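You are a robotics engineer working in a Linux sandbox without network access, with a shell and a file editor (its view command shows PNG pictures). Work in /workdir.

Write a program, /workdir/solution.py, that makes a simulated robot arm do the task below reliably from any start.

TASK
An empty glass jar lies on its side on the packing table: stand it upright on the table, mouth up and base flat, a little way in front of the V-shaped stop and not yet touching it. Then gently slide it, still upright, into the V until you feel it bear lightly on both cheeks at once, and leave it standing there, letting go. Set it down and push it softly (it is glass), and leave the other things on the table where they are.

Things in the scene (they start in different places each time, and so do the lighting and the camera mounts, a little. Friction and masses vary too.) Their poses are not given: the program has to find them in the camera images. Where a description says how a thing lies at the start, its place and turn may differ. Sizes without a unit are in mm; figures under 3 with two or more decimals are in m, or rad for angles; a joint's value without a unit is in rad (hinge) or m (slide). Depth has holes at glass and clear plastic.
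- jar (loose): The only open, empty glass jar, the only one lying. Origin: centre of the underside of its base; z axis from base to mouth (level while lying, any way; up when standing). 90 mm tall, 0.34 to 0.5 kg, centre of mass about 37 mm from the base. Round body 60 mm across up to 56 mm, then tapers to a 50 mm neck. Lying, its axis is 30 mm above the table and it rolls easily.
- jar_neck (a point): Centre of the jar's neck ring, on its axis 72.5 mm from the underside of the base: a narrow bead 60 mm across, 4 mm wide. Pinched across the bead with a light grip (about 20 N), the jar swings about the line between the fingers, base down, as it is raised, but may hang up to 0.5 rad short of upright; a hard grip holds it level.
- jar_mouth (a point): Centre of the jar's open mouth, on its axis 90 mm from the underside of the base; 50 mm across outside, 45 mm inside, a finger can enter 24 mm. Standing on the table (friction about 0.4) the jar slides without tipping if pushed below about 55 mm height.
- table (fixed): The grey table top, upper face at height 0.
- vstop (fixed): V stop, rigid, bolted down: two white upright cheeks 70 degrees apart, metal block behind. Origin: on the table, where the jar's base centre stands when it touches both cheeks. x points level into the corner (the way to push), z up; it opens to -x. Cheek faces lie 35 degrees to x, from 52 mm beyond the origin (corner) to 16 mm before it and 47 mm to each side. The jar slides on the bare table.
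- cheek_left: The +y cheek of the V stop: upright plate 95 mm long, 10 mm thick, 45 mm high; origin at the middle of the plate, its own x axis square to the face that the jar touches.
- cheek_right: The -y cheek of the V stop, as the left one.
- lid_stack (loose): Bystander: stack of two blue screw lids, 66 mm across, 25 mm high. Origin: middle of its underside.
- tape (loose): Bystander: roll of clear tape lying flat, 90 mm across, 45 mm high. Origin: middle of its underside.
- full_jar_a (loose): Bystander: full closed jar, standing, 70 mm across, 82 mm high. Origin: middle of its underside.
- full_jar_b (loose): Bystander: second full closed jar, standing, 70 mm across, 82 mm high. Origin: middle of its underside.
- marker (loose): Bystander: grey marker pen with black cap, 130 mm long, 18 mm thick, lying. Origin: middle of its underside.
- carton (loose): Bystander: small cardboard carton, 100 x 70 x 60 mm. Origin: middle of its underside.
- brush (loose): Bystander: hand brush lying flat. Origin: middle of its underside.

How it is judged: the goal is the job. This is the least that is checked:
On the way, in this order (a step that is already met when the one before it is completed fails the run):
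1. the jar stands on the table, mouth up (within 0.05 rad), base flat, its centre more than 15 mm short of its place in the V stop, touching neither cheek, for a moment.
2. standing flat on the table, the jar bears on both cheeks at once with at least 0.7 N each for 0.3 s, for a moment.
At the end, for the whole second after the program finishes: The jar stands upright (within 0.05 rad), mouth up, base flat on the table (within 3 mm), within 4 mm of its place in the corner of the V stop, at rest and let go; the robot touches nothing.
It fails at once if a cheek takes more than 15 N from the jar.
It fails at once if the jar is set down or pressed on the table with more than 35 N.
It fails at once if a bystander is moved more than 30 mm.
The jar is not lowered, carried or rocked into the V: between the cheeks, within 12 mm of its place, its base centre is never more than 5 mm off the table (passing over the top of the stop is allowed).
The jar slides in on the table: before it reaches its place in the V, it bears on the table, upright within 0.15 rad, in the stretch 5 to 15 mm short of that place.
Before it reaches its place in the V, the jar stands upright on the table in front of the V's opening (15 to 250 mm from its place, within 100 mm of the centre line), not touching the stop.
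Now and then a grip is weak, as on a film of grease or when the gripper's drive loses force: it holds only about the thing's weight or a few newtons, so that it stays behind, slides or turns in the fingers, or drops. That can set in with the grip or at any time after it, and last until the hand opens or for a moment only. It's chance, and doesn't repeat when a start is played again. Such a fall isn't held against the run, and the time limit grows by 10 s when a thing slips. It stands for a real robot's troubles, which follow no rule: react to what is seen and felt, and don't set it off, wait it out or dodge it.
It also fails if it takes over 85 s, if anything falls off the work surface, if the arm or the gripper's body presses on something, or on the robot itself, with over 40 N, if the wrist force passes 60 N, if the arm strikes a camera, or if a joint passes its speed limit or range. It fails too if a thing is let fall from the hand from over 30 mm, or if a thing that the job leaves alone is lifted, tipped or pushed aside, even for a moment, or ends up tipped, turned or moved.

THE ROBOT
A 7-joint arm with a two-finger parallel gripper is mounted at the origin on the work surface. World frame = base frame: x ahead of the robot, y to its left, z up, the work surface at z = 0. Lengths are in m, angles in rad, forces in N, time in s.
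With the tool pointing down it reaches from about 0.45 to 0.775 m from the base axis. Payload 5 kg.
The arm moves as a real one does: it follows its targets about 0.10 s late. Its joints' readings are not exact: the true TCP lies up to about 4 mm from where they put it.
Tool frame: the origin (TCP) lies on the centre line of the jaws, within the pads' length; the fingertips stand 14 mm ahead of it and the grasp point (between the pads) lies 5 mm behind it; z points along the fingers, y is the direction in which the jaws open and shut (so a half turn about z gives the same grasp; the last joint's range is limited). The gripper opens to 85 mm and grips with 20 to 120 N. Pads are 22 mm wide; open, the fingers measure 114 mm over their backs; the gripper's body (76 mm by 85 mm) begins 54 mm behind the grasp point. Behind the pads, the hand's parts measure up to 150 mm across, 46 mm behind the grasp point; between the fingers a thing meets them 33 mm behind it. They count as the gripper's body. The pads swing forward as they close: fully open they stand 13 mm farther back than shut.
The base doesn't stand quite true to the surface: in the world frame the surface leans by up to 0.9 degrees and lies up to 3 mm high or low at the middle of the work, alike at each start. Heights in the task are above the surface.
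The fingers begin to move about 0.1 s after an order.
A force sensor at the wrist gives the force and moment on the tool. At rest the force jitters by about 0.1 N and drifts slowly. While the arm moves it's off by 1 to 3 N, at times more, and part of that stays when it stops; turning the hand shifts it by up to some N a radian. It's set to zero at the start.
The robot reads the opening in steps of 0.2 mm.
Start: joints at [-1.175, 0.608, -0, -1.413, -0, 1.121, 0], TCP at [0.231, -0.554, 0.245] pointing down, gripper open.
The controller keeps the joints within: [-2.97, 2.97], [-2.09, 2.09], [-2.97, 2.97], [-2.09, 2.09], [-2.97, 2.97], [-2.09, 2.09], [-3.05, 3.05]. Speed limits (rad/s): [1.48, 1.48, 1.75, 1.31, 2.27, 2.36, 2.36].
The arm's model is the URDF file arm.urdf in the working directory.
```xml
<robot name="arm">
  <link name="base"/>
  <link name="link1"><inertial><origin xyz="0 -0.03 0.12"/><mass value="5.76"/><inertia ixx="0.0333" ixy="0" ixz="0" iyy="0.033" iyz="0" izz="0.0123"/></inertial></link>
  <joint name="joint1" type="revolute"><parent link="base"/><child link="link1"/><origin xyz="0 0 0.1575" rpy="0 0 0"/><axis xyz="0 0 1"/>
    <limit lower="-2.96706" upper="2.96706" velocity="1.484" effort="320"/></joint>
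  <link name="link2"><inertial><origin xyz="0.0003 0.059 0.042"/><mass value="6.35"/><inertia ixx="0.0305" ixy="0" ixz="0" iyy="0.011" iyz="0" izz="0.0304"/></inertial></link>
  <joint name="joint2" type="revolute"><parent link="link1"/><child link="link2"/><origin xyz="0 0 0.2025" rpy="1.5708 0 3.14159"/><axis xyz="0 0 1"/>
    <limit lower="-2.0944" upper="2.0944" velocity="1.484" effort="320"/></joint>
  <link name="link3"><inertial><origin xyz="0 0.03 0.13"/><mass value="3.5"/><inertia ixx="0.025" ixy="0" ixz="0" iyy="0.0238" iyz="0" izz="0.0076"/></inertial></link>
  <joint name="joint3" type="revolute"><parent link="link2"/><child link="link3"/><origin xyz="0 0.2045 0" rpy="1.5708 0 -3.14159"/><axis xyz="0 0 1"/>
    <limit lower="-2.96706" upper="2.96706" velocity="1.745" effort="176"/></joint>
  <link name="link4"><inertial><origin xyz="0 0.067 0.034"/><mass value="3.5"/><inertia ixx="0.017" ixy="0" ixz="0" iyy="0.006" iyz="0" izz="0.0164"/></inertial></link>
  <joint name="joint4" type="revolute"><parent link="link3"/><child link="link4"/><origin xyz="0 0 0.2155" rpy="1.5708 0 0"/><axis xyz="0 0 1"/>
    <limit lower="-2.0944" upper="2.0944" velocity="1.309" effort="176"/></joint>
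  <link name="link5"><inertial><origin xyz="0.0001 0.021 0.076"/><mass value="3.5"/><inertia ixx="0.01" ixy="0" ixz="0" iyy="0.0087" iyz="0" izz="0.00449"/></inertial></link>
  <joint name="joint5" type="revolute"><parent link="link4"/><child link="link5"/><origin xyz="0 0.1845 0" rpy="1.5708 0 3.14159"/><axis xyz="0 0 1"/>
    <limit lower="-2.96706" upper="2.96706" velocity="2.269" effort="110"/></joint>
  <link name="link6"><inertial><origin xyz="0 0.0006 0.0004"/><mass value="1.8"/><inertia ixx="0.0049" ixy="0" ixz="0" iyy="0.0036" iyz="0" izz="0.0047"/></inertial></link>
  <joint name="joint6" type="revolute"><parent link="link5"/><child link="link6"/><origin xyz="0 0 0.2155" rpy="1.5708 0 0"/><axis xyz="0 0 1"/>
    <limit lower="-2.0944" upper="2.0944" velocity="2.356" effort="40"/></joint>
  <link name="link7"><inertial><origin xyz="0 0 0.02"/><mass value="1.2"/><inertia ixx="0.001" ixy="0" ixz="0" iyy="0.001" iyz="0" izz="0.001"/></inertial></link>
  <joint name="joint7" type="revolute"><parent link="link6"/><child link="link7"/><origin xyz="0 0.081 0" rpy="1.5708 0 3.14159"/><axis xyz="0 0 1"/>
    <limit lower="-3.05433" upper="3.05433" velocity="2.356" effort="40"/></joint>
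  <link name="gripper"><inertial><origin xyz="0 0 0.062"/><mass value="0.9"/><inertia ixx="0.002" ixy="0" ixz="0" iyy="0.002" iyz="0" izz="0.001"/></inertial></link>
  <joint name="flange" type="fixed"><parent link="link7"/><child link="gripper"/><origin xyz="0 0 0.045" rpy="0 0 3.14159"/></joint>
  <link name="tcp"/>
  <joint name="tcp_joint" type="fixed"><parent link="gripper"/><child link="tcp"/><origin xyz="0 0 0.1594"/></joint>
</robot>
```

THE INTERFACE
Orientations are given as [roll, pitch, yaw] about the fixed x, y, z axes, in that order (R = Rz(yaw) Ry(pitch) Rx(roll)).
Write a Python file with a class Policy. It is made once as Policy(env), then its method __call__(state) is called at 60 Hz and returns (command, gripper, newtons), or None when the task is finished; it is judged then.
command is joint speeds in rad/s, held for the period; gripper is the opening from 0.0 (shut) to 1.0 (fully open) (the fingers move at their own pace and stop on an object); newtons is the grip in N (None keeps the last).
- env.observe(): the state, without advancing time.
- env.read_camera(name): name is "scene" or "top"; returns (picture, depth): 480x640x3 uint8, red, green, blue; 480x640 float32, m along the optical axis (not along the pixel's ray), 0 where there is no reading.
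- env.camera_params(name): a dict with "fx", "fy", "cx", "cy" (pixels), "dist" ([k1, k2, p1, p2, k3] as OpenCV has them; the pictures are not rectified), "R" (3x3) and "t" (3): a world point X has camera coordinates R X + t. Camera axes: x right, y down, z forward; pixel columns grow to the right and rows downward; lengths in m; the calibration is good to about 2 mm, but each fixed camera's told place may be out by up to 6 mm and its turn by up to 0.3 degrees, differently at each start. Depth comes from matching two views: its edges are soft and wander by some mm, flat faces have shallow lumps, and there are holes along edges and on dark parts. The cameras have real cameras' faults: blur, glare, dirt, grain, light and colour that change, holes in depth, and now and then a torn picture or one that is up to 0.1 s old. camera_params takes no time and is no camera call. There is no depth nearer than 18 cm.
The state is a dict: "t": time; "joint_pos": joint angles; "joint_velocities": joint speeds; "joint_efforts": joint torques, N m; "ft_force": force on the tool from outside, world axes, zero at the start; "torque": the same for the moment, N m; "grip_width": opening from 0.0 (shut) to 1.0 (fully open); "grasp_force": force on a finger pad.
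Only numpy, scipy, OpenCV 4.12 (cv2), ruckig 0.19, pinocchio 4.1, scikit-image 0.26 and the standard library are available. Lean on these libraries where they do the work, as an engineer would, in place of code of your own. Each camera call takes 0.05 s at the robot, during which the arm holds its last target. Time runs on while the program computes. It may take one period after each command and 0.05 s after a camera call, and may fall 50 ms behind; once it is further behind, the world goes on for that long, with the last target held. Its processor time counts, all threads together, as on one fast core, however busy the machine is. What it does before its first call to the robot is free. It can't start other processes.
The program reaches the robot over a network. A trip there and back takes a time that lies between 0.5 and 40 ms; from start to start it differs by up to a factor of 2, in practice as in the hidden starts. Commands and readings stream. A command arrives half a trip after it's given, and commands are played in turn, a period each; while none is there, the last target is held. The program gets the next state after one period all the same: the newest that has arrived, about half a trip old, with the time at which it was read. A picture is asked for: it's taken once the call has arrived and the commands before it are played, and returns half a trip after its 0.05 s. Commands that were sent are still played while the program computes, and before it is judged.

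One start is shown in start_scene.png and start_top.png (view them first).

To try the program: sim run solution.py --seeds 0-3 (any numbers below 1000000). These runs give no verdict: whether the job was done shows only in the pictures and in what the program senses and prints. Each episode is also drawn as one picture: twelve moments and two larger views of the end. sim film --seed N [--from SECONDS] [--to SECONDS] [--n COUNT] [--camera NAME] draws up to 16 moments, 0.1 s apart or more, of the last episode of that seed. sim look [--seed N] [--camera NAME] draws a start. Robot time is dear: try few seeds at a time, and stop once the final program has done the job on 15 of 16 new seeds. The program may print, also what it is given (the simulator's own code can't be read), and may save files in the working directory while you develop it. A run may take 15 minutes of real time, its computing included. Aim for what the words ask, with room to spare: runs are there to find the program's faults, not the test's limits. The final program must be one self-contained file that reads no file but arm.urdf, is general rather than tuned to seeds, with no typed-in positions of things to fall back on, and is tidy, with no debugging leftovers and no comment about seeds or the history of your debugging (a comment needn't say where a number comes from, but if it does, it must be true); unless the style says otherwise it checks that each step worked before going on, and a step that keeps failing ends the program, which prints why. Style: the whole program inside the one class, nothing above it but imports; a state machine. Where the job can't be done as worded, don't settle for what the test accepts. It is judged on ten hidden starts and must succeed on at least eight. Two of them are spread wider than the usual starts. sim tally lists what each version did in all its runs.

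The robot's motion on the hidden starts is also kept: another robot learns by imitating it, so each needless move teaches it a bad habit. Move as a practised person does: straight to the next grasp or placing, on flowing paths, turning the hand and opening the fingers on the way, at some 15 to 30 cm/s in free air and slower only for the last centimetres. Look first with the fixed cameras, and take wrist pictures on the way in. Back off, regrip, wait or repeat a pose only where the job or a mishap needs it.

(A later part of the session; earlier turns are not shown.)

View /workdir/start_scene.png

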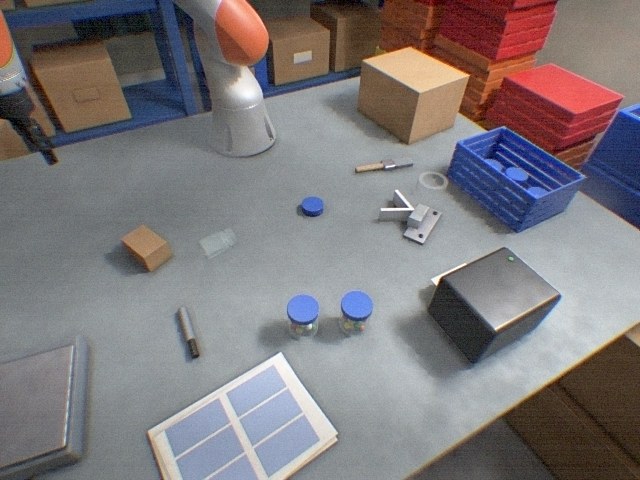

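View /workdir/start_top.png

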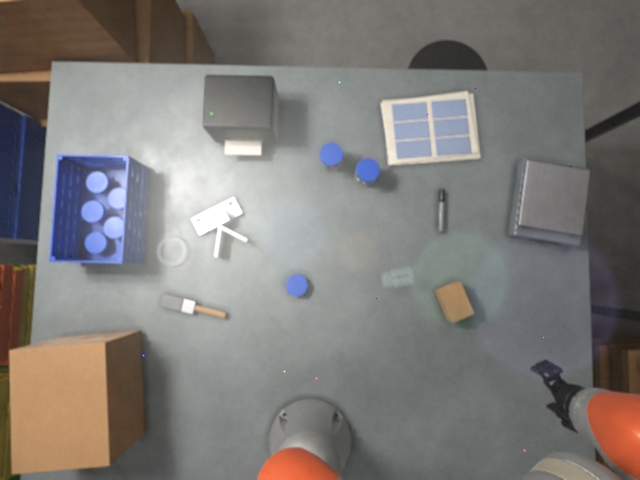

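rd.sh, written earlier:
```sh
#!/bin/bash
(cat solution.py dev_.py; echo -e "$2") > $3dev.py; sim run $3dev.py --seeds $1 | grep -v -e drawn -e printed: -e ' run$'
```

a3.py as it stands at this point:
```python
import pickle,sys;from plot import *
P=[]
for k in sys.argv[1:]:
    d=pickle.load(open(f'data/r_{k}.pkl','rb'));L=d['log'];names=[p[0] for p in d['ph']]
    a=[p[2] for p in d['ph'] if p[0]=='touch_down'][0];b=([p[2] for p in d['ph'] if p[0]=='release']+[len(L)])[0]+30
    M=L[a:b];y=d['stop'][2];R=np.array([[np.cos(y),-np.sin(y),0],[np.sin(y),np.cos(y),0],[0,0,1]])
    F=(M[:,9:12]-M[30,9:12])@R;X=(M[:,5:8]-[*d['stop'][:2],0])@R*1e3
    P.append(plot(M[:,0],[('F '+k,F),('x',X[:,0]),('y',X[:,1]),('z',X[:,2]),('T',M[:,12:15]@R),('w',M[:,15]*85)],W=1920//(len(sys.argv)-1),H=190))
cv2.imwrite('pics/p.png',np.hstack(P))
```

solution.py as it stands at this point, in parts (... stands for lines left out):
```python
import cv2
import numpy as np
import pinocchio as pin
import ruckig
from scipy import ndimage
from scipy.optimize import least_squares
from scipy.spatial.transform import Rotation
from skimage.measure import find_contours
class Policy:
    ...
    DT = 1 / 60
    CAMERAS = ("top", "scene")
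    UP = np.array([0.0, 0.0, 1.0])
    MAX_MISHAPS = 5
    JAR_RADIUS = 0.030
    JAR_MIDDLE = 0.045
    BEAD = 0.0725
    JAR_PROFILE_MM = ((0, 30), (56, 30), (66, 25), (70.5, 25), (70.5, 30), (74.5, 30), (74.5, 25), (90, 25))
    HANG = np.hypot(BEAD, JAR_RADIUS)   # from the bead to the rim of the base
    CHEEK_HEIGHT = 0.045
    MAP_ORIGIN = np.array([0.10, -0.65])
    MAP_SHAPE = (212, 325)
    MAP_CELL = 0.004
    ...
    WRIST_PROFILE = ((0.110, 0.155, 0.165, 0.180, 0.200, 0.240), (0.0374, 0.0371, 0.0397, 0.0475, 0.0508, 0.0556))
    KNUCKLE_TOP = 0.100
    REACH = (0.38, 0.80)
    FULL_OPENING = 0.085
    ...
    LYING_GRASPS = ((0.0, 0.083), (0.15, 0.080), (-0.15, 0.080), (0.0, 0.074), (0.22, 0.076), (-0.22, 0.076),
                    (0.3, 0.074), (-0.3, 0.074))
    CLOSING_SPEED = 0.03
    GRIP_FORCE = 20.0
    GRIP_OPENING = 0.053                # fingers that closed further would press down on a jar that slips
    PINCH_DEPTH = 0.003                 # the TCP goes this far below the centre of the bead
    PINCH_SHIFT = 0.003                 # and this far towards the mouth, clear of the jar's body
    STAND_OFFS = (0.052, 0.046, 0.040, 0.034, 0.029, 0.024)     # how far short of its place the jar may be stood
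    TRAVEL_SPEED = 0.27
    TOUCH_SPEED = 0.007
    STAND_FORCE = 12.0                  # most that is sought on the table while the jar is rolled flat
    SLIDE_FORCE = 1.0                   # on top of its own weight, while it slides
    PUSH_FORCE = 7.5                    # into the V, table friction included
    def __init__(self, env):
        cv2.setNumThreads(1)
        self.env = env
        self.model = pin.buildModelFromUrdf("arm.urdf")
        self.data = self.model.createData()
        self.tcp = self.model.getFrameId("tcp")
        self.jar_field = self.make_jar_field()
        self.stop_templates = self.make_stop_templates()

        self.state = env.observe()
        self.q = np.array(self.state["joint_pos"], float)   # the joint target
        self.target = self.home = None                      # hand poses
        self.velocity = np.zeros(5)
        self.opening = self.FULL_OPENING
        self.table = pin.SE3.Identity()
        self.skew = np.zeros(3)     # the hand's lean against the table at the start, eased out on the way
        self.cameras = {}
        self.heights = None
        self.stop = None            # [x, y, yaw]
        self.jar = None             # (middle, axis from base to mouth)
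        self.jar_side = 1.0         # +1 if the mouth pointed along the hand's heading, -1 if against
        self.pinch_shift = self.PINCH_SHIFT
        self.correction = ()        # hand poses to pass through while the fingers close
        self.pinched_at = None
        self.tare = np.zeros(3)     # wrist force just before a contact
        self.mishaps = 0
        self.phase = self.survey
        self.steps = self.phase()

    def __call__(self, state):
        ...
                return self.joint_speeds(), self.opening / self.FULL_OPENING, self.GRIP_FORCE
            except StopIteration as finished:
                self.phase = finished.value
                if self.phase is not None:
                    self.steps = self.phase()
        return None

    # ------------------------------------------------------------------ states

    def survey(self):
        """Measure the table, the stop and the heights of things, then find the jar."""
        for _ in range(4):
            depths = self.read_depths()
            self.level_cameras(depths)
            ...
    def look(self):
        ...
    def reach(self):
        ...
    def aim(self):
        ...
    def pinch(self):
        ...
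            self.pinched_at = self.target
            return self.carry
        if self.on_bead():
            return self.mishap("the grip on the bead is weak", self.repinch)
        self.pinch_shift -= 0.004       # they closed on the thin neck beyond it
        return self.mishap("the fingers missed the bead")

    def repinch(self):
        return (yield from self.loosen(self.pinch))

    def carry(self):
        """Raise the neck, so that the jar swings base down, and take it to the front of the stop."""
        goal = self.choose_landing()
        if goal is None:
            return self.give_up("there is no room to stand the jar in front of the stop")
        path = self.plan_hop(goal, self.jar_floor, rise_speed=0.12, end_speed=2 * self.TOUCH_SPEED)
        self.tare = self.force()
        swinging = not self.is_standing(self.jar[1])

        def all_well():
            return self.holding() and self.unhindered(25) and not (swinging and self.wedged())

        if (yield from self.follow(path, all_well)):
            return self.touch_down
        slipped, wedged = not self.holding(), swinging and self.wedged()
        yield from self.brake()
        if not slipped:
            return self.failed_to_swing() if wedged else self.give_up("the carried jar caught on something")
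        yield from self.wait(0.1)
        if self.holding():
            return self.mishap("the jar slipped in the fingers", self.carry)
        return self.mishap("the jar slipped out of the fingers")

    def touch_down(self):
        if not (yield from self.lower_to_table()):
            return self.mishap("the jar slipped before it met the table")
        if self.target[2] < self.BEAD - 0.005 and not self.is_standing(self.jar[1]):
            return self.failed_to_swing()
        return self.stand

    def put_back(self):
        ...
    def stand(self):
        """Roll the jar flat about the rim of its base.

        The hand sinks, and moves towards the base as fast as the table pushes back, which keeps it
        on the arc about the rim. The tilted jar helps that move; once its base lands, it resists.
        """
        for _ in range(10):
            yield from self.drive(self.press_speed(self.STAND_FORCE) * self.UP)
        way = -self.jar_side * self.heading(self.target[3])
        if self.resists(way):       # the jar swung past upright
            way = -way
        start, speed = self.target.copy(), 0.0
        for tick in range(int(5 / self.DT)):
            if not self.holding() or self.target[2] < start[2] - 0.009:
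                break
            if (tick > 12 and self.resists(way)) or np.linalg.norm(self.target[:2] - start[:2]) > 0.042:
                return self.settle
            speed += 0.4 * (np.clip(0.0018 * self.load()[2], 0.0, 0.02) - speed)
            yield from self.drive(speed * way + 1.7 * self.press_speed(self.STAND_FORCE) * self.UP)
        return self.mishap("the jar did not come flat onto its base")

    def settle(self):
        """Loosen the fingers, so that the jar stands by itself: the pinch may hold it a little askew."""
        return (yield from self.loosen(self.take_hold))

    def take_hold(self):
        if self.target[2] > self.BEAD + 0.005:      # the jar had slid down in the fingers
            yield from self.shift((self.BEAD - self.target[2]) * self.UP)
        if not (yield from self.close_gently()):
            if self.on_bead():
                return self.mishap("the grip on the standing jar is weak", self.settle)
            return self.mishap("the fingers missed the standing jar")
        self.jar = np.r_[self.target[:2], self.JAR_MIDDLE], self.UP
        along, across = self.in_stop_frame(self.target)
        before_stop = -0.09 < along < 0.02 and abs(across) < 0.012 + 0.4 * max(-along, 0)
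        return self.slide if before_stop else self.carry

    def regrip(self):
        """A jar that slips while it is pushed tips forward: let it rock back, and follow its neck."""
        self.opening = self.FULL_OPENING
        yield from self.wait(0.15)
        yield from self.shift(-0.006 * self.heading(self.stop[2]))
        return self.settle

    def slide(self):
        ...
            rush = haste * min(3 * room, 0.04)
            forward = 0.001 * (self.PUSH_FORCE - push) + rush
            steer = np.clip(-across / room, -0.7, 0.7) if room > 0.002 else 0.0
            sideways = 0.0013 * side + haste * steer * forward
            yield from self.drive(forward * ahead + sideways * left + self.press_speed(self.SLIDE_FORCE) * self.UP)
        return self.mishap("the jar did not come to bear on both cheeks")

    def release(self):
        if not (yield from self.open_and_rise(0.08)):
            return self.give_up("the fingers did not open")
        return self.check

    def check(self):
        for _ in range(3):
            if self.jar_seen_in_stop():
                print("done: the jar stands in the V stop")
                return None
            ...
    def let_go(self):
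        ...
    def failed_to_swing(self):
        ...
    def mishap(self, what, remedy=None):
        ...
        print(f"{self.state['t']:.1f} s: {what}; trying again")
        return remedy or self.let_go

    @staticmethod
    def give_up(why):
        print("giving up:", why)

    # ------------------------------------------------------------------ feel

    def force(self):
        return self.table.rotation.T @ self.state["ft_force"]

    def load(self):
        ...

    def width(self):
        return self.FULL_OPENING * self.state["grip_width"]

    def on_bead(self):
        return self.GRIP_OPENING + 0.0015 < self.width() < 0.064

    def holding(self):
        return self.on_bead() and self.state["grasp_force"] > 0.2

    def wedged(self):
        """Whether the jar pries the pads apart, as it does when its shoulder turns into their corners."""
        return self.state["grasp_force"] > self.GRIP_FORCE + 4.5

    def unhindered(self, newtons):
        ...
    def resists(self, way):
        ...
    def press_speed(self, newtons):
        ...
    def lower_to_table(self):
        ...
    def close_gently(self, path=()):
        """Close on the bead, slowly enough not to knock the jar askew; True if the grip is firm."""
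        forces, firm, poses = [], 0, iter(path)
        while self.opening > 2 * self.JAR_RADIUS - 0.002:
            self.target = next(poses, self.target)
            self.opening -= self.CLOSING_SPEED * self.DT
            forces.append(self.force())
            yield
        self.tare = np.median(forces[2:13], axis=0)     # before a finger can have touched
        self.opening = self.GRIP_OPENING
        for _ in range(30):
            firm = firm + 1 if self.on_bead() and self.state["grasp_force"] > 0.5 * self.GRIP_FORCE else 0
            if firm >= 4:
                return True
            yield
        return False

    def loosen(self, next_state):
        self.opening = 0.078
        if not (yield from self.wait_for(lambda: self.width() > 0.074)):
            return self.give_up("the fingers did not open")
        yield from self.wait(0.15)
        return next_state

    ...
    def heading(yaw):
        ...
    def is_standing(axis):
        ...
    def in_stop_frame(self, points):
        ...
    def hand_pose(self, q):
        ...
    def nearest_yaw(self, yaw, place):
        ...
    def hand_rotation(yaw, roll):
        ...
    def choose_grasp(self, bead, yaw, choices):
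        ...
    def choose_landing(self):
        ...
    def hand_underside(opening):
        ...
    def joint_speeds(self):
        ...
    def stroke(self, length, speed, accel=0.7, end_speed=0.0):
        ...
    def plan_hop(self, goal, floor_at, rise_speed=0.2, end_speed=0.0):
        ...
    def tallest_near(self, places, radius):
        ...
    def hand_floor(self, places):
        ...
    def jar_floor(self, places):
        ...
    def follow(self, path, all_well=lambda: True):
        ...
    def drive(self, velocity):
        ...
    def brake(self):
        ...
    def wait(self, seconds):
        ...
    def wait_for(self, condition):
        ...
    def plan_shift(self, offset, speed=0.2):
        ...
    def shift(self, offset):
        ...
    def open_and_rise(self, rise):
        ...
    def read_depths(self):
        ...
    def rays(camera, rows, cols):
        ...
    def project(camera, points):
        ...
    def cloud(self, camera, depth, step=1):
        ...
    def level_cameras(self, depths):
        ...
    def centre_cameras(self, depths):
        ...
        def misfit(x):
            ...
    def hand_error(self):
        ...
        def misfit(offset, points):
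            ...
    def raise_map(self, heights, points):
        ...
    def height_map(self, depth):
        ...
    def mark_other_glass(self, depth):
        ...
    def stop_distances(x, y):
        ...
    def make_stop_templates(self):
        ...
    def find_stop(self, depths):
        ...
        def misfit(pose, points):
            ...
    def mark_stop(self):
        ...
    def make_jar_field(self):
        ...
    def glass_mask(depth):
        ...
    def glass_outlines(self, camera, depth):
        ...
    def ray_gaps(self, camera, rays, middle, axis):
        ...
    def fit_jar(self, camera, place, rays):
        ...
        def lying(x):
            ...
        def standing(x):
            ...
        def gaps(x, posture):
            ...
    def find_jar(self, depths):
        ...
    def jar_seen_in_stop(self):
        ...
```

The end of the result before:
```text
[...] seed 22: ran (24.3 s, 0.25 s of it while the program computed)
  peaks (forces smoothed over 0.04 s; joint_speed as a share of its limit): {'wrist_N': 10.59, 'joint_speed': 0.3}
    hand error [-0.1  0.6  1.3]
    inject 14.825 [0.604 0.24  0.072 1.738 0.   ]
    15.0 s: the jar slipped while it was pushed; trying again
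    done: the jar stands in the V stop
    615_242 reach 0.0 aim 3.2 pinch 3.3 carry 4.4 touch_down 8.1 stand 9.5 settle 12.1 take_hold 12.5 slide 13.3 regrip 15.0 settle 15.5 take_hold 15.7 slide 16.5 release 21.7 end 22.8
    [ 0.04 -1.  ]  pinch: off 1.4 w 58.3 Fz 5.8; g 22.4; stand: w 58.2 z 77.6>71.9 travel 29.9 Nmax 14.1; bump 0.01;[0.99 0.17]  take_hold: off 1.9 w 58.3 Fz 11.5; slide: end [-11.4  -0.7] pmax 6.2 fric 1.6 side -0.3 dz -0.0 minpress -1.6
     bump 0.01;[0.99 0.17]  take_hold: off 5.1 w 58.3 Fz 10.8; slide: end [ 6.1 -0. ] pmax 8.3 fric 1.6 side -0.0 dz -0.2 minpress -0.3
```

```bash
cd /workdir; python3 - <<'E'
exec(open('ed.py').read())
rep("""        if self.target[2] < self.BEAD - 0.005 and not self.is_standing(self.jar[1]):
""","""        if self.is_standing(self.jar[1]):
            return self.settle
        if self.target[2] < self.BEAD - 0.005:
""")
rep("tick > 12 and","tick > 4 and")
save()
E
./rd.sh 204 "" a > o1 & ./rd.sh 22 "Policy.release=Policy.regrip_check" b > o2; wait; cat o1 o2
```

```text
seed 204: ran (22.51 s, 0.17 s of it while the program computed)
  peaks (forces smoothed over 0.04 s; joint_speed as a share of its limit): {'wrist_N': 16.87, 'joint_speed': 0.35}
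    hand error [ 4.2  1.1 -2.3]
    done: the jar stands in the V stop
    561_22 reach 0.0 aim 3.2 pinch 3.4 carry 4.4 touch_down 5.6 stand 7.0 settle 9.1 take_hold 9.5 carry 10.3 touch_down 12.5 settle 14.6 take_hold 15.0 slide 15.8 release 19.9 end 21.0
    [-0.98  0.2 ]  pinch: off 0.1 w 58.3 Fz 8.6; g 22.6; stand: w 58.2 z 77.7>72.5 travel 21.3 Nmax 18.9; bump 0.01;[-0.98  0.2 ]  take_hold: off 0.4 w 58.5 Fz 12.9; g 22.6; bump 0.01;[-1.   -0.01]  take_hold: off 0.4 w 58.5 Fz 13.4; slide: end [-4.5 -1.9] pmax 8.0 fric 2.2 side 0.2 dz 0.1 minpress -1.7
seed 22: ran (23.28 s, 0.27 s of it while the program computed)
  peaks (forces smoothed over 0.04 s; joint_speed as a share of its limit): {'wrist_N': 15.38, 'joint_speed': 0.3}
    hand error [0.6 0.2 2.6]
    done: the jar stands in the V stop
    615_242 reach 0.0 aim 3.2 pinch 3.3 carry 4.4 touch_down 8.1 stand 9.5 settle 12.1 take_hold 12.5 slide 13.3 regrip_check 18.5 take_hold 18.9 slide 19.7 regrip_check 20.6 end 21.8
    [ 0.04 -1.  ]  pinch: off 1.9 w 58.3 Fz 6.0; g 22.4; stand: w 58.2 z 77.5>71.8 travel 29.5 Nmax 13.8; bump 0.01;[0.99 0.17]  take_hold: off 1.6 w 58.3 Fz 11.6; slide: end [1.5 1.9] pmax 8.4 fric 1.7 side -0.1 dz 0.2 minpress 0.2
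    [-0.99 -0.17]  take_hold: off 1.4 w 58.5 Fz 14.1; slide: end [1.4 2. ] pmax 11.3 fric 7.3 side 0.1 dz -0.0 minpress 0.8
```

```bash
cd /workdir; ./rd.sh 22 "Policy.release=Policy.regrip_check\nPolicy.DROP=lambda s,r:s.drop_at(r,'slide',1.5,.15,.72)"; sed -i "s/('w',M\[:,15\]\*85)\]/('w',M[:,15]*85),('g',M[:,16])]/; s/H=190/H=160/" a3.py; python3 a3.py 615_242
```

View /workdir/pics/p.png

```text
seed 22: ran (25.27 s, 0.13 s of it while the program computed)
  peaks (forces smoothed over 0.04 s; joint_speed as a share of its limit): {'wrist_N': 15.42, 'joint_speed': 0.3}
    hand error [0.5 0.8 2.2]
    inject 14.6917 [0.604 0.24  0.072 1.738 0.   ]
    14.8 s: the jar slipped while it was pushed; trying again
    done: the jar stands in the V stop
    615_242 reach 0.0 aim 3.1 pinch 3.2 carry 4.2 touch_down 8.0 stand 9.4 settle 12.0 take_hold 12.4 slide 13.2 regrip 14.8 settle 15.4 take_hold 15.5 slide 16.4 regrip_check 20.5 take_hold 20.9 slide 21.7 regrip_check 22.6 end 23.8
    [ 0.04 -1.  ]  pinch: off 1.2 w 58.3 Fz 6.1; g 22.4; stand: w 58.2 z 77.5>71.9 travel 29.5 Nmax 14.0; bump 0.01;[0.99 0.17]  take_hold: off 1.6 w 58.3 Fz 11.3; slide: end [-11.5  -0.7] pmax 6.2 fric 1.6 side -0.2 dz 0.0 minpress -1.7
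     bump 0.01;[0.99 0.17]  take_hold: off 5.1 w 58.3 Fz 10.8; slide: end [1.5 1.7] pmax 8.5 fric 1.6 side -0.2 dz 0.1 minpress 0.4
    [-0.99 -0.17]  take_hold: off 1.4 w 58.3 Fz 14.0; slide: end [1.4 1.8] pmax 11.2 fric 7.3 side 0.1 dz 0.0 minpress 0.7
```

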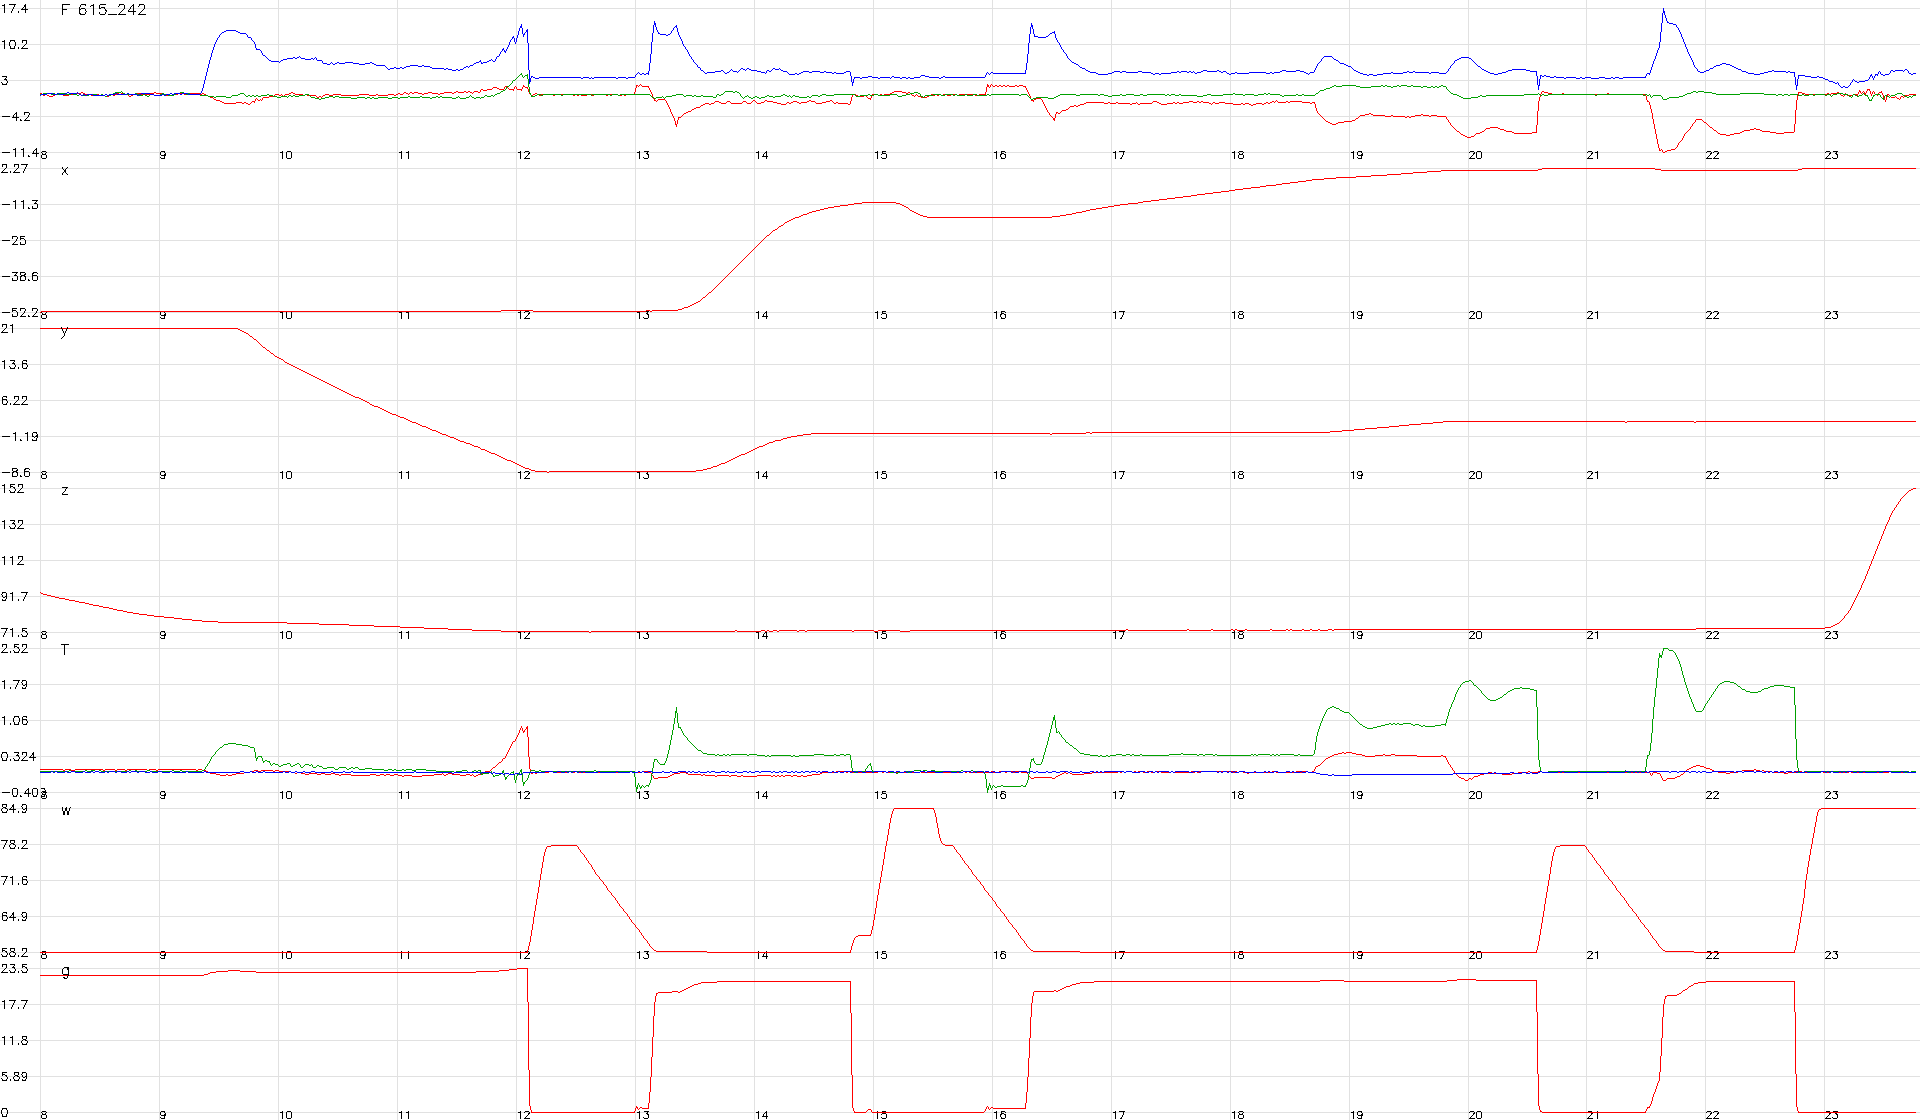

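```bash
cd /workdir; python3 - <<'E'
exec(open('ed.py').read())
sub("    def repinch(self):","    def carry(self):",'''    def repinch(self):
        if not (yield from self.loosen(0.078)):
            return self.give_up("the fingers did not open")
        return self.pinch

''')
sub("        return (yield from self.loosen(self.take_hold))","    def take_hold",'''        if not (yield from self.loosen(0.078)):
            return self.give_up("the fingers did not open")
        jaws = self.heading(self.target[3] + np.pi / 2)
        for _ in range(4):
            if not self.touching():
                return self.take_hold
            yield from self.shift(0.006 * np.sign(self.load() @ jaws) * jaws)   # it leans on a finger: give way
            yield from self.wait(0.2)
        return self.mishap("the jar does not stand by itself")

''')
sub("        self.opening = self.FULL_OPENING\n        yield from self.wait(0.15)","        return self.settle",'''        if not (yield from self.loosen(0.078)):
            return self.give_up("the fingers did not open")
        back = max(0.006, self.in_stop_frame(self.target)[0] + 0.004)
        yield from self.shift(-back * self.heading(self.stop[2]))
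        yield from self.wait(0.15)
''')
rep('''    def release(self):
''','''    def release(self):
        """Ease the fingers first: a jar that was held tilted falls back against one of them."""
        if (yield from self.loosen(0.067)) and self.touching():
            return self.mishap("the jar had tipped against the cheeks", self.regrip)
''')
sub("    def loosen(self","    # ---------",'''    def loosen(self, opening):
        self.opening = opening
        opened = yield from self.wait_for(lambda: self.width() > opening - 0.003)
        yield from self.wait(0.15)
        return opened

''')
rep('''    def holding(self):
        return self.on_bead() and self.state["grasp_force"] > 0.2
''','''    def touching(self):
        return self.state["grasp_force"] > 0.15

    def holding(self):
        return self.on_bead() and self.touching()
''')
sub("        forces, firm, poses =","        self.opening = self.GRIP_OPENING",'''        forces, firm, poses = [self.force()], 0, iter(path)
        while self.opening > 2 * self.JAR_RADIUS - 0.002:
            self.target = next(poses, self.target)
            self.opening -= self.CLOSING_SPEED * self.DT
            if not self.touching():
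                forces.append(self.force())
            yield
        self.tare = np.median(forces[-20:], axis=0)
''')
rep('"""Close on the bead, slowly enough not to knock the jar askew; True if the grip is firm."""','"""Tare the wrist and close on the bead, too slowly to knock the jar askew; True if the grip is firm."""')
save()
E
cat >> dev_.py <<'E'
class Slack(Policy):
    def slack(self): return self.ph and self.ph[-1][0]=='slide' and sum(p[0]=='slide' for p in self.ph)==1 and self.state['t']>self.ph[-1][1]+self.DELAY
    def holding(self): return True if self.slack() else super().holding()
    def DROP(self,r): return (r[0],.0603/.085,r[2]) if self.slack() else r
E
awk 'length>120{print FILENAME": "FNR}' solution.py
./rd.sh 22 "Policy=Slack\nSlack.DELAY=2.5" a > o1 & ./rd.sh 23 "Policy=Slack\nSlack.DELAY=.2" b > o2 & ./rd.sh 24 "" c > o3; wait; cat o1 o2 o3
```

```text
seed 22: ran (22.22 s, 0.18 s of it while the program computed)
  peaks (forces smoothed over 0.04 s; joint_speed as a share of its limit): {'wrist_N': 10.46, 'joint_speed': 0.3}
    hand error [0.3 0.2 3.1]
    done: the jar stands in the V stop
    615_242 reach 0.0 aim 3.1 pinch 3.2 carry 4.3 touch_down 8.0 stand 9.4 settle 12.0 take_hold 12.4 slide 13.3 release 19.3 end 20.7
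    [ 0.04 -1.  ]  pinch: off 1.9 w 58.3 Fz 5.9; g 22.4; stand: w 58.2 z 77.5>71.9 travel 29.8 Nmax 14.4; bump 0.01;[0.99 0.17]  take_hold: off 1.4 w 58.3 Fz 11.3; slide: end [2.7 5. ] pmax 7.6 fric 1.6 side -0.1 dz 1.1 minpress -2.6
seed 23: ran (20.56 s, 0.26 s of it while the program computed)
  peaks (forces smoothed over 0.04 s; joint_speed as a share of its limit): {'wrist_N': 14.36, 'joint_speed': 0.54}
    hand error [-1.3  0.5  0.2]
    done: the jar stands in the V stop
    606_189 reach 0.0 aim 3.6 pinch 3.7 carry 4.7 touch_down 7.6 stand 9.0 settle 10.9 take_hold 11.3 slide 12.1 release 17.7 end 19.1
    [-0.75 -0.66]  pinch: off 1.9 w 58.3 Fz 7.1; g 22.5; stand: w 58.2 z 77.4>72.5 travel 18.7 Nmax 18.4; bump 0.01;[-0.94  0.34]  take_hold: off 0.2 w 58.3 Fz 11.1; slide: end [3.9 1.2] pmax 7.4 fric 2.1 side -0.1 dz 0.3 minpress 0.0
seed 24: ran (20.77 s, 0.38 s of it while the program computed)
  peaks (forces smoothed over 0.04 s; joint_speed as a share of its limit): {'wrist_N': 8.51, 'joint_speed': 0.49}
    hand error [ 1.   2.5 -1.6]
    done: the jar stands in the V stop
    660_110 reach 0.0 aim 3.4 pinch 3.5 carry 4.6 touch_down 7.8 stand 9.1 settle 11.5 take_hold 11.9 slide 12.7 release 17.9 end 19.3
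    [-0.79 -0.61]  pinch: off 1.9 w 58.3 Fz 7.6; g 22.4; stand: w 58.2 z 78.4>72.6 travel 25.3 Nmax 12.0; bump 0.01;[-0.85  0.53]  take_hold: off 0.2 w 58.3 Fz 10.8; slide: end [ 3.1 -2.2] pmax 7.9 fric 1.6 side 0.2 dz 0.2 minpress 0.5
```

```bash
cd /workdir; cat >> dev_.py <<'E'
class Tilt(Policy):
    def DROP(self,r):
        first=sum(p[0]=='slide' for p in self.ph)==1
        if first and self.ph[-1][0]=='slide' and self.state['t']>self.ph[-1][1]+1.0:
            sg=-self.SIGN*np.sign(self.heading(self.target[3]+np.pi/2)@self.heading(self.stop[2]))
            if abs(self.target[4])<.06: self.target=self.target+[0,0,0,0,sg*.0007]
        if self.ph[-1][0]=='regrip': self.target=self.target*[1,1,1,1,0]
        return r
E
./rd.sh 22 "Policy=Tilt\nTilt.SIGN=1" a > o1 & ./rd.sh 23 "Policy=Tilt\nTilt.SIGN=-1" b > o2; wait; cat o1 o2
```

```text
seed 22: ran (26.14 s, 0.26 s of it while the program computed)
  peaks (forces smoothed over 0.04 s; joint_speed as a share of its limit): {'wrist_N': 10.51, 'joint_speed': 0.49}
    hand error [0.2 0.3 2.1]
    19.6 s: the jar had tipped against the cheeks; trying again
    done: the jar stands in the V stop
    615_242 reach 0.0 aim 3.2 pinch 3.3 carry 4.4 touch_down 8.1 stand 9.5 settle 12.1 take_hold 12.5 slide 13.3 release 19.3 regrip 19.6 settle 20.5 take_hold 20.7 slide 21.5 release 23.2 end 24.6
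    [ 0.04 -1.  ]  pinch: off 1.6 w 58.3 Fz 5.9; g 22.4; stand: w 58.2 z 77.5>71.9 travel 29.8 Nmax 14.2; bump 0.01;[0.99 0.17]  take_hold: off 1.6 w 58.3 Fz 11.7; slide: end [3.4 2.4] pmax 8.0 fric 2.0 side -0.1 dz 1.8 minpress 0.5
     bump 0.01;[0.99 0.17]  take_hold: off 4.1 w 58.3 Fz 10.7; slide: end [1.5 2.3] pmax 8.9 fric 6.3 side 0.1 dz 0.1 minpress 0.7
seed 23: ran (19.96 s, 0.23 s of it while the program computed)
  peaks (forces smoothed over 0.04 s; joint_speed as a share of its limit): {'wrist_N': 13.25, 'joint_speed': 0.54}
    hand error [-0.8  1.9 -1. ]
    done: the jar stands in the V stop
    606_189 reach 0.0 aim 3.5 pinch 3.6 carry 4.7 touch_down 7.6 stand 9.0 settle 10.8 take_hold 11.2 slide 12.1 release 17.1 end 18.5
    [-0.75 -0.66]  pinch: off 0.7 w 58.3 Fz 6.8; g 22.5; stand: w 58.2 z 77.4>72.7 travel 18.9 Nmax 17.3; bump 0.01;[-0.94  0.34]  take_hold: off 0.7 w 58.3 Fz 11.7; slide: end [-0.3 -0.4] pmax 7.5 fric 2.5 side -0.1 dz 1.4 minpress 0.6
```

```bash
cd /workdir; python3 - <<'E'
import re,ast
s=open('solution.py').read()
for n in set(re.findall(r'def (\w+)',s))|set(re.findall(r'^    ([A-Z_]+) =',s,re.M)):
    if len(re.findall(r'\b'+n+r'\b',s))<2: print('unused',n)
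print([type(x).__name__ for x in ast.parse(s).body],len(s.splitlines()))
E
sim run solution.py --seeds 300-307 | grep -v -e printed: | tee fin1.txt
```

```text
unused __call__
unused __init__
['Import', 'Import', 'Import', 'Import', 'ImportFrom', 'ImportFrom', 'ImportFrom', 'ImportFrom', 'ClassDef'] 888
seed 300: ran (19.92 s, 0.29 s of it while the program computed)
  peaks (forces smoothed over 0.04 s; joint_speed as a share of its limit): {'wrist_N': 12.9, 'joint_speed': 0.4}
    done: the jar stands in the V stop
seed 301: ran (20.37 s, 0.23 s of it while the program computed)
  peaks (forces smoothed over 0.04 s; joint_speed as a share of its limit): {'wrist_N': 12.59, 'joint_speed': 0.38}
    done: the jar stands in the V stop
seed 302: ran (20.02 s, 0.21 s of it while the program computed)
  peaks (forces smoothed over 0.04 s; joint_speed as a share of its limit): {'wrist_N': 14.46, 'joint_speed': 0.32}
    done: the jar stands in the V stop
seed 303: ran (19.92 s, 0.16 s of it while the program computed)
  peaks (forces smoothed over 0.04 s; joint_speed as a share of its limit): {'wrist_N': 13.74, 'joint_speed': 0.3}
    done: the jar stands in the V stop
seed 304: ran (20.03 s, 0.31 s of it while the program computed)
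  peaks (forces smoothed over 0.04 s; joint_speed as a share of its limit): {'wrist_N': 9.49, 'joint_speed': 0.34}
    done: the jar stands in the V stop
seed 305: ran (19.08 s, 0.22 s of it while the program computed)
  peaks (forces smoothed over 0.04 s; joint_speed as a share of its limit): {'wrist_N': 11.25, 'joint_speed': 0.32}
    done: the jar stands in the V stop
seed 306: ran (24.12 s, 0.3 s of it while the program computed)
  peaks (forces smoothed over 0.04 s; joint_speed as a share of its limit): {'wrist_N': 9.7, 'joint_speed': 0.53}
    done: the jar stands in the V stop
seed 307: ran (24.34 s, 0.12 s of it while the program computed)
  peaks (forces smoothed over 0.04 s; joint_speed as a share of its limit): {'wrist_N': 13.27, 'joint_speed': 0.57}
    done: the jar stands in the V stop
seed 300 drawn, picture: /workdir/pics/film_106_300.png
seed 301 drawn, picture: /workdir/pics/film_106_301.png
seed 302 drawn, picture: /workdir/pics/film_106_302.png
seed 303 drawn, picture: /workdir/pics/film_106_303.png
seed 304 drawn, picture: /workdir/pics/film_106_304.png
seed 305 drawn, picture: /workdir/pics/film_106_305.png
seed 306 drawn, picture: /workdir/pics/film_106_306.png
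seed 307 drawn, picture: /workdir/pics/film_106_307.png
8 run
```

```bash
cd /workdir; sim run solution.py --seeds 308-315 | grep -v -e printed: | tee fin2.txt; python3 - <<'E'
import cv2,re,numpy as np
F=re.findall(r'picture: (\S+)',open('fin1.txt').read()+open('fin2.txt').read());T=[]
for f in F:
    im=cv2.imread(f);a=cv2.resize(im[0:225,0:300][50:200,20:250],(460,300),interpolation=2);b=im[675:,600:][100:400,40:500]
    t=np.hstack([a,b]);cv2.putText(t,f[-7:-4],(5,20),0,.7,(0,255,255),2);T.append(t)
for k in(0,1): cv2.imwrite(f'pics/end{k}.png',np.vstack([np.hstack(T[8*k+i:8*k+i+2]) for i in range(0,8,2)]))
E
```

View /workdir/pics/end0.png

View /workdir/pics/end1.png

```text
seed 308: ran (19.36 s, 0.38 s of it while the program computed)
  peaks (forces smoothed over 0.04 s; joint_speed as a share of its limit): {'wrist_N': 12.17, 'joint_speed': 0.45}
    done: the jar stands in the V stop
seed 309: ran (20.63 s, 0.26 s of it while the program computed)
  peaks (forces smoothed over 0.04 s; joint_speed as a share of its limit): {'wrist_N': 10.23, 'joint_speed': 0.33}
    done: the jar stands in the V stop
seed 310: ran (19.49 s, 0.28 s of it while the program computed)
  peaks (forces smoothed over 0.04 s; joint_speed as a share of its limit): {'wrist_N': 12.06, 'joint_speed': 0.57}
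    done: the jar stands in the V stop
seed 311: ran (19.85 s, 0.17 s of it while the program computed)
  peaks (forces smoothed over 0.04 s; joint_speed as a share of its limit): {'wrist_N': 13.41, 'joint_speed': 0.37}
    done: the jar stands in the V stop
seed 312: ran (18.72 s, 0.28 s of it while the program computed)
  peaks (forces smoothed over 0.04 s; joint_speed as a share of its limit): {'wrist_N': 10.03, 'joint_speed': 0.37}
    done: the jar stands in the V stop
seed 313: ran (17.9 s, 0.23 s of it while the program computed)
  peaks (forces smoothed over 0.04 s; joint_speed as a share of its limit): {'wrist_N': 11.91, 'joint_speed': 0.31}
    done: the jar stands in the V stop
seed 314: ran (19.02 s, 0.39 s of it while the program computed)
  peaks (forces smoothed over 0.04 s; joint_speed as a share of its limit): {'wrist_N': 11.65, 'joint_speed': 0.37}
    done: the jar stands in the V stop
seed 315: ran (19.19 s, 0.38 s of it while the program computed)
  peaks (forces smoothed over 0.04 s; joint_speed as a share of its limit): {'wrist_N': 10.76, 'joint_speed': 0.51}
    done: the jar stands in the V stop
seed 308 drawn, picture: /workdir/pics/film_114_308.png
seed 309 drawn, picture: /workdir/pics/film_114_309.png
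seed 310 drawn, picture: /workdir/pics/film_114_310.png
seed 311 drawn, picture: /workdir/pics/film_114_311.png
seed 312 drawn, picture: /workdir/pics/film_114_312.png
seed 313 drawn, picture: /workdir/pics/film_114_313.png
seed 314 drawn, picture: /workdir/pics/film_114_314.png
seed 315 drawn, picture: /workdir/pics/film_114_315.png
8 run
```

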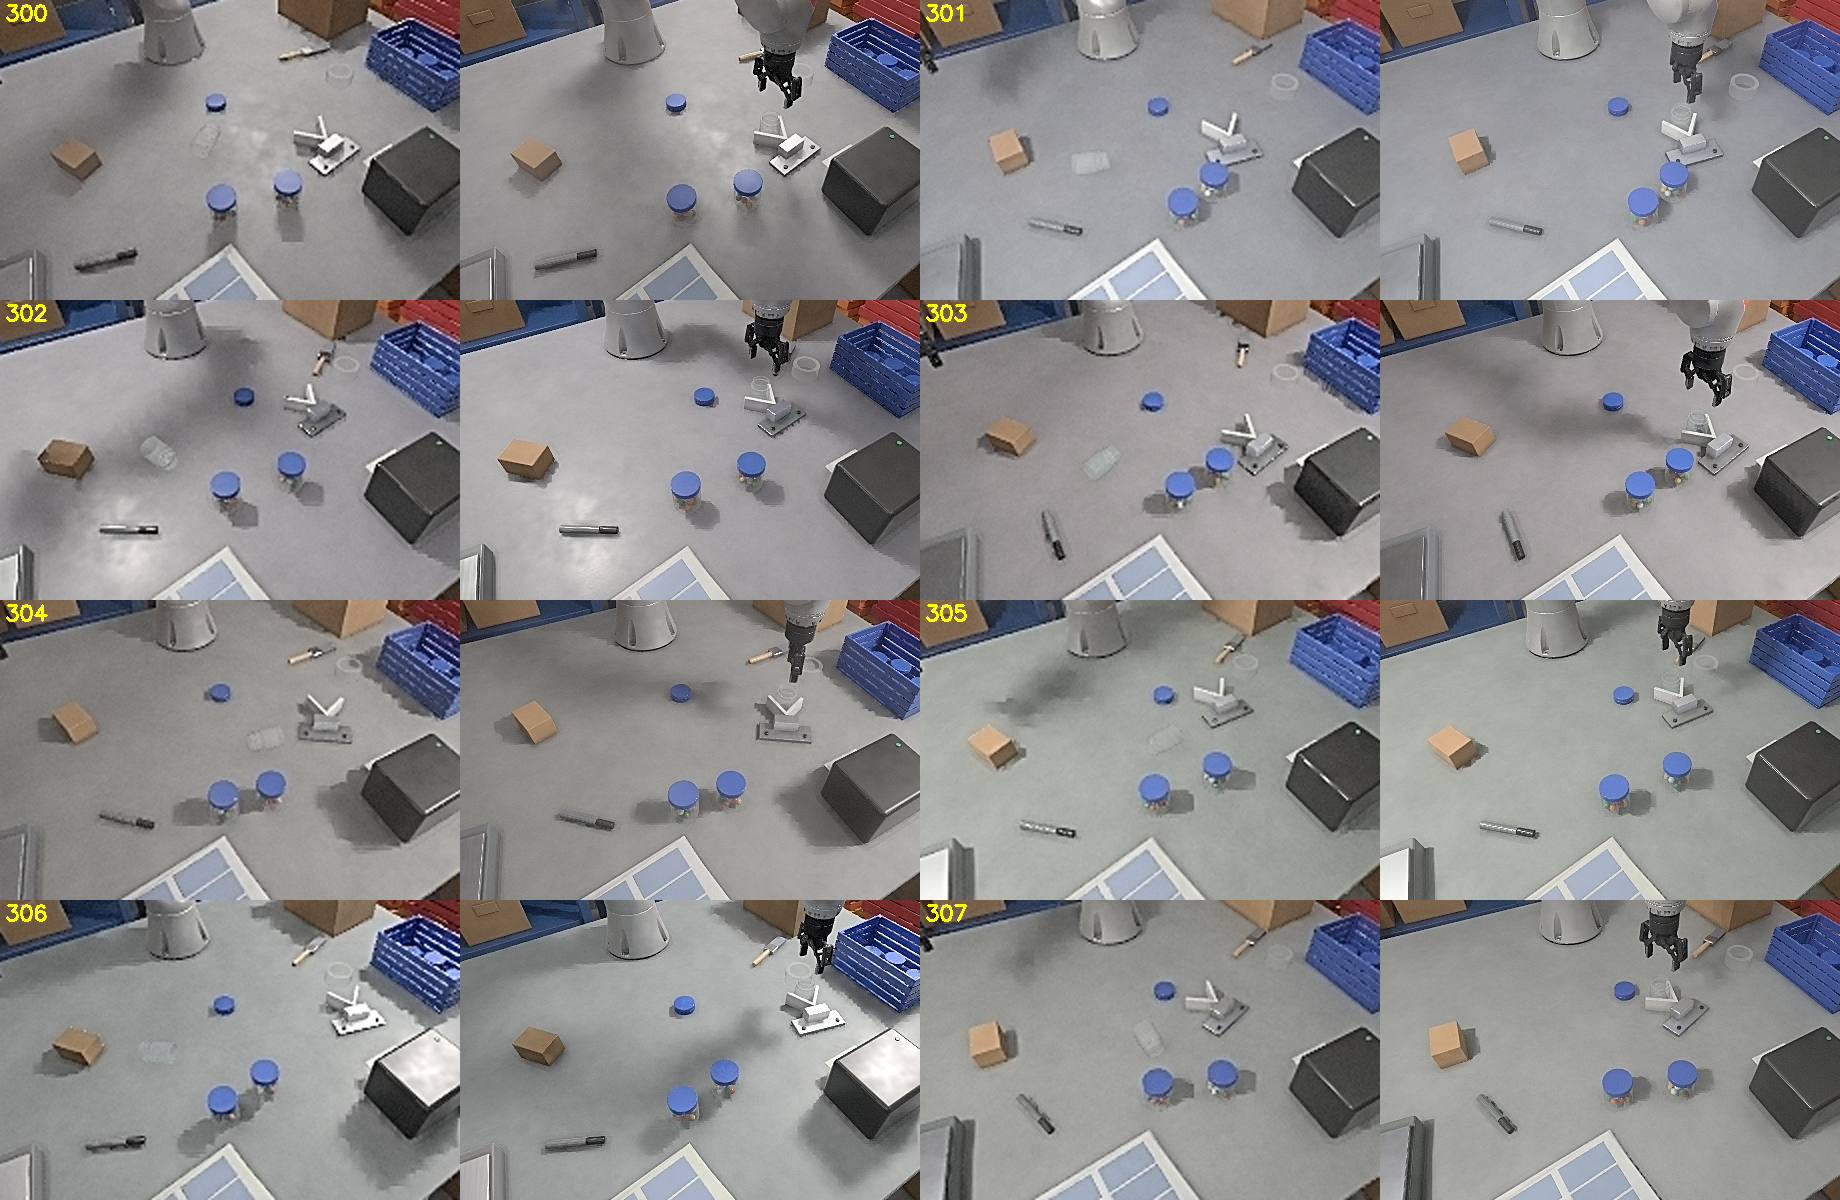

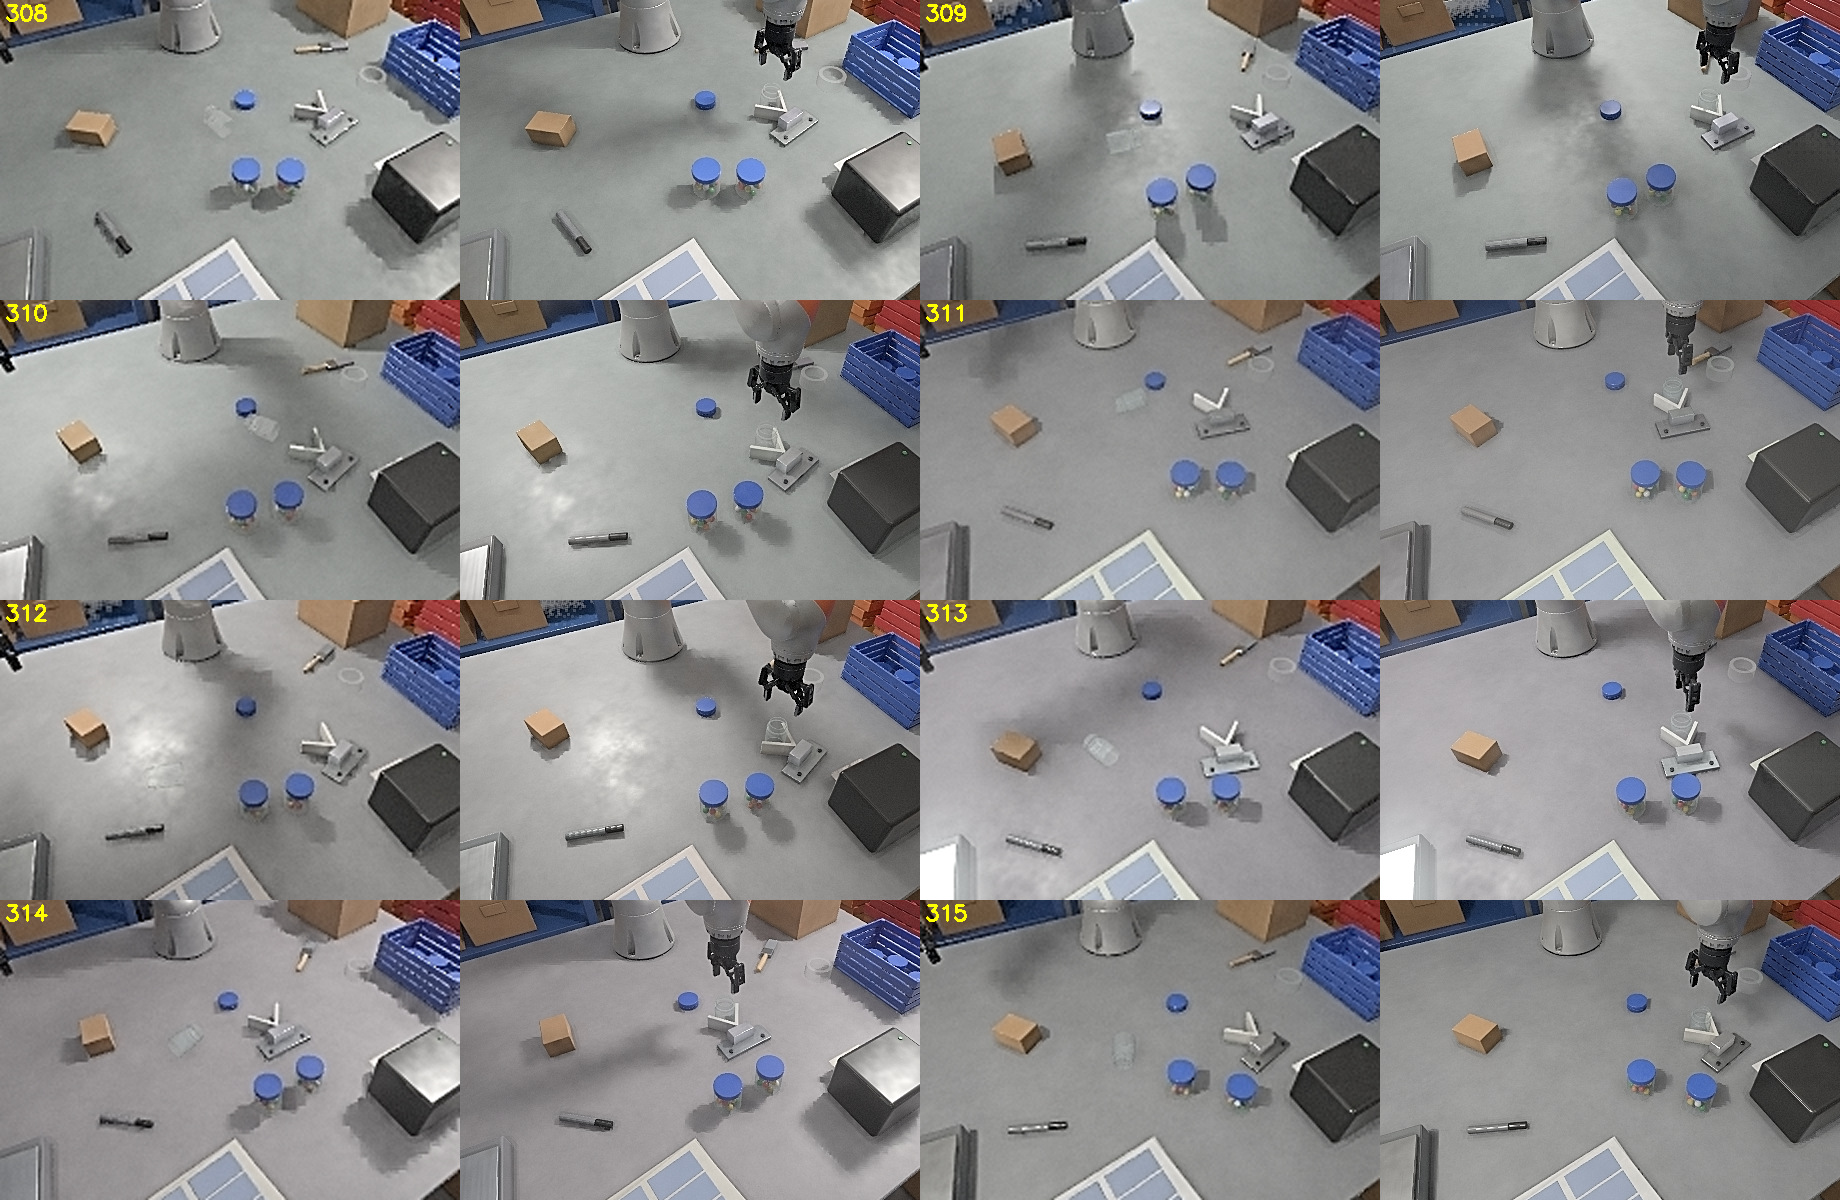

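```bash
cd /workdir; mkdir -p dev; for f in *.py rd.sh o[1-4] *.txt data; do [ "$f" != solution.py ] && mv $f dev/; done; rm -rf __pycache__; ls; sim tally solution.py | tail -12; grep -n -i "seed\|dbg\|open(" solution.py; grep -n "print(" solution.py
```

```text
arm.urdf
dev
pics
solution.py
start_scene.png
start_top.png
version 34, solution.py: 8 runs, on seeds 200-207; peak wrist force 20 N, highest fall 0 mm, largest shift of a thing to be left alone 0 mm
version 35, adev.py: 1 runs, on seeds 204; peak wrist force 23 N, highest fall 0 mm, largest shift of a thing to be left alone 0 mm
version 36, bdev.py: 1 runs, on seeds 22; peak wrist force 11 N, highest fall 0 mm, largest shift of a thing to be left alone 0 mm
version 37, bdev.py: 1 runs, on seeds 22; peak wrist force 15 N, highest fall 0 mm, largest shift of a thing to be left alone 0 mm
version 38, adev.py: 1 runs, on seeds 204; peak wrist force 17 N, highest fall 0 mm, largest shift of a thing to be left alone 0 mm
version 39, dev.py: 1 runs, on seeds 22; peak wrist force 15 N, highest fall 0 mm, largest shift of a thing to be left alone 0 mm
version 40, adev.py: 1 runs, on seeds 22; peak wrist force 10 N, highest fall 0 mm, largest shift of a thing to be left alone 0 mm
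version 41, bdev.py: 1 runs, on seeds 23; peak wrist force 14 N, highest fall 0 mm, largest shift of a thing to be left alone 0 mm
version 42, cdev.py: 1 runs, on seeds 24; peak wrist force 8 N, highest fall 0 mm, largest shift of a thing to be left alone 0 mm
version 43, bdev.py: 1 runs, on seeds 23; peak wrist force 13 N, highest fall 0 mm, largest shift of a thing to be left alone 0 mm
version 44, adev.py: 1 runs, on seeds 22; peak wrist force 10 N, highest fall 0 mm, largest shift of a thing to be left alone 0 mm
version 45, solution.py as it stands: 16 runs, on seeds 300-315; peak wrist force 14 N, highest fall 0 mm, largest shift of a thing to be left alone 0 mm
327:                print("done: the jar stands in the V stop")
346:        print(f"{self.state['t']:.1f} s: {what}; trying again")
351:        print("giving up:", why)
```

```bash
cd /workdir; sim tally | grep -v "highest fall 0 mm, largest shift of a thing to be left alone 0 mm"
```

```text
versions 1-33: 80 runs
```

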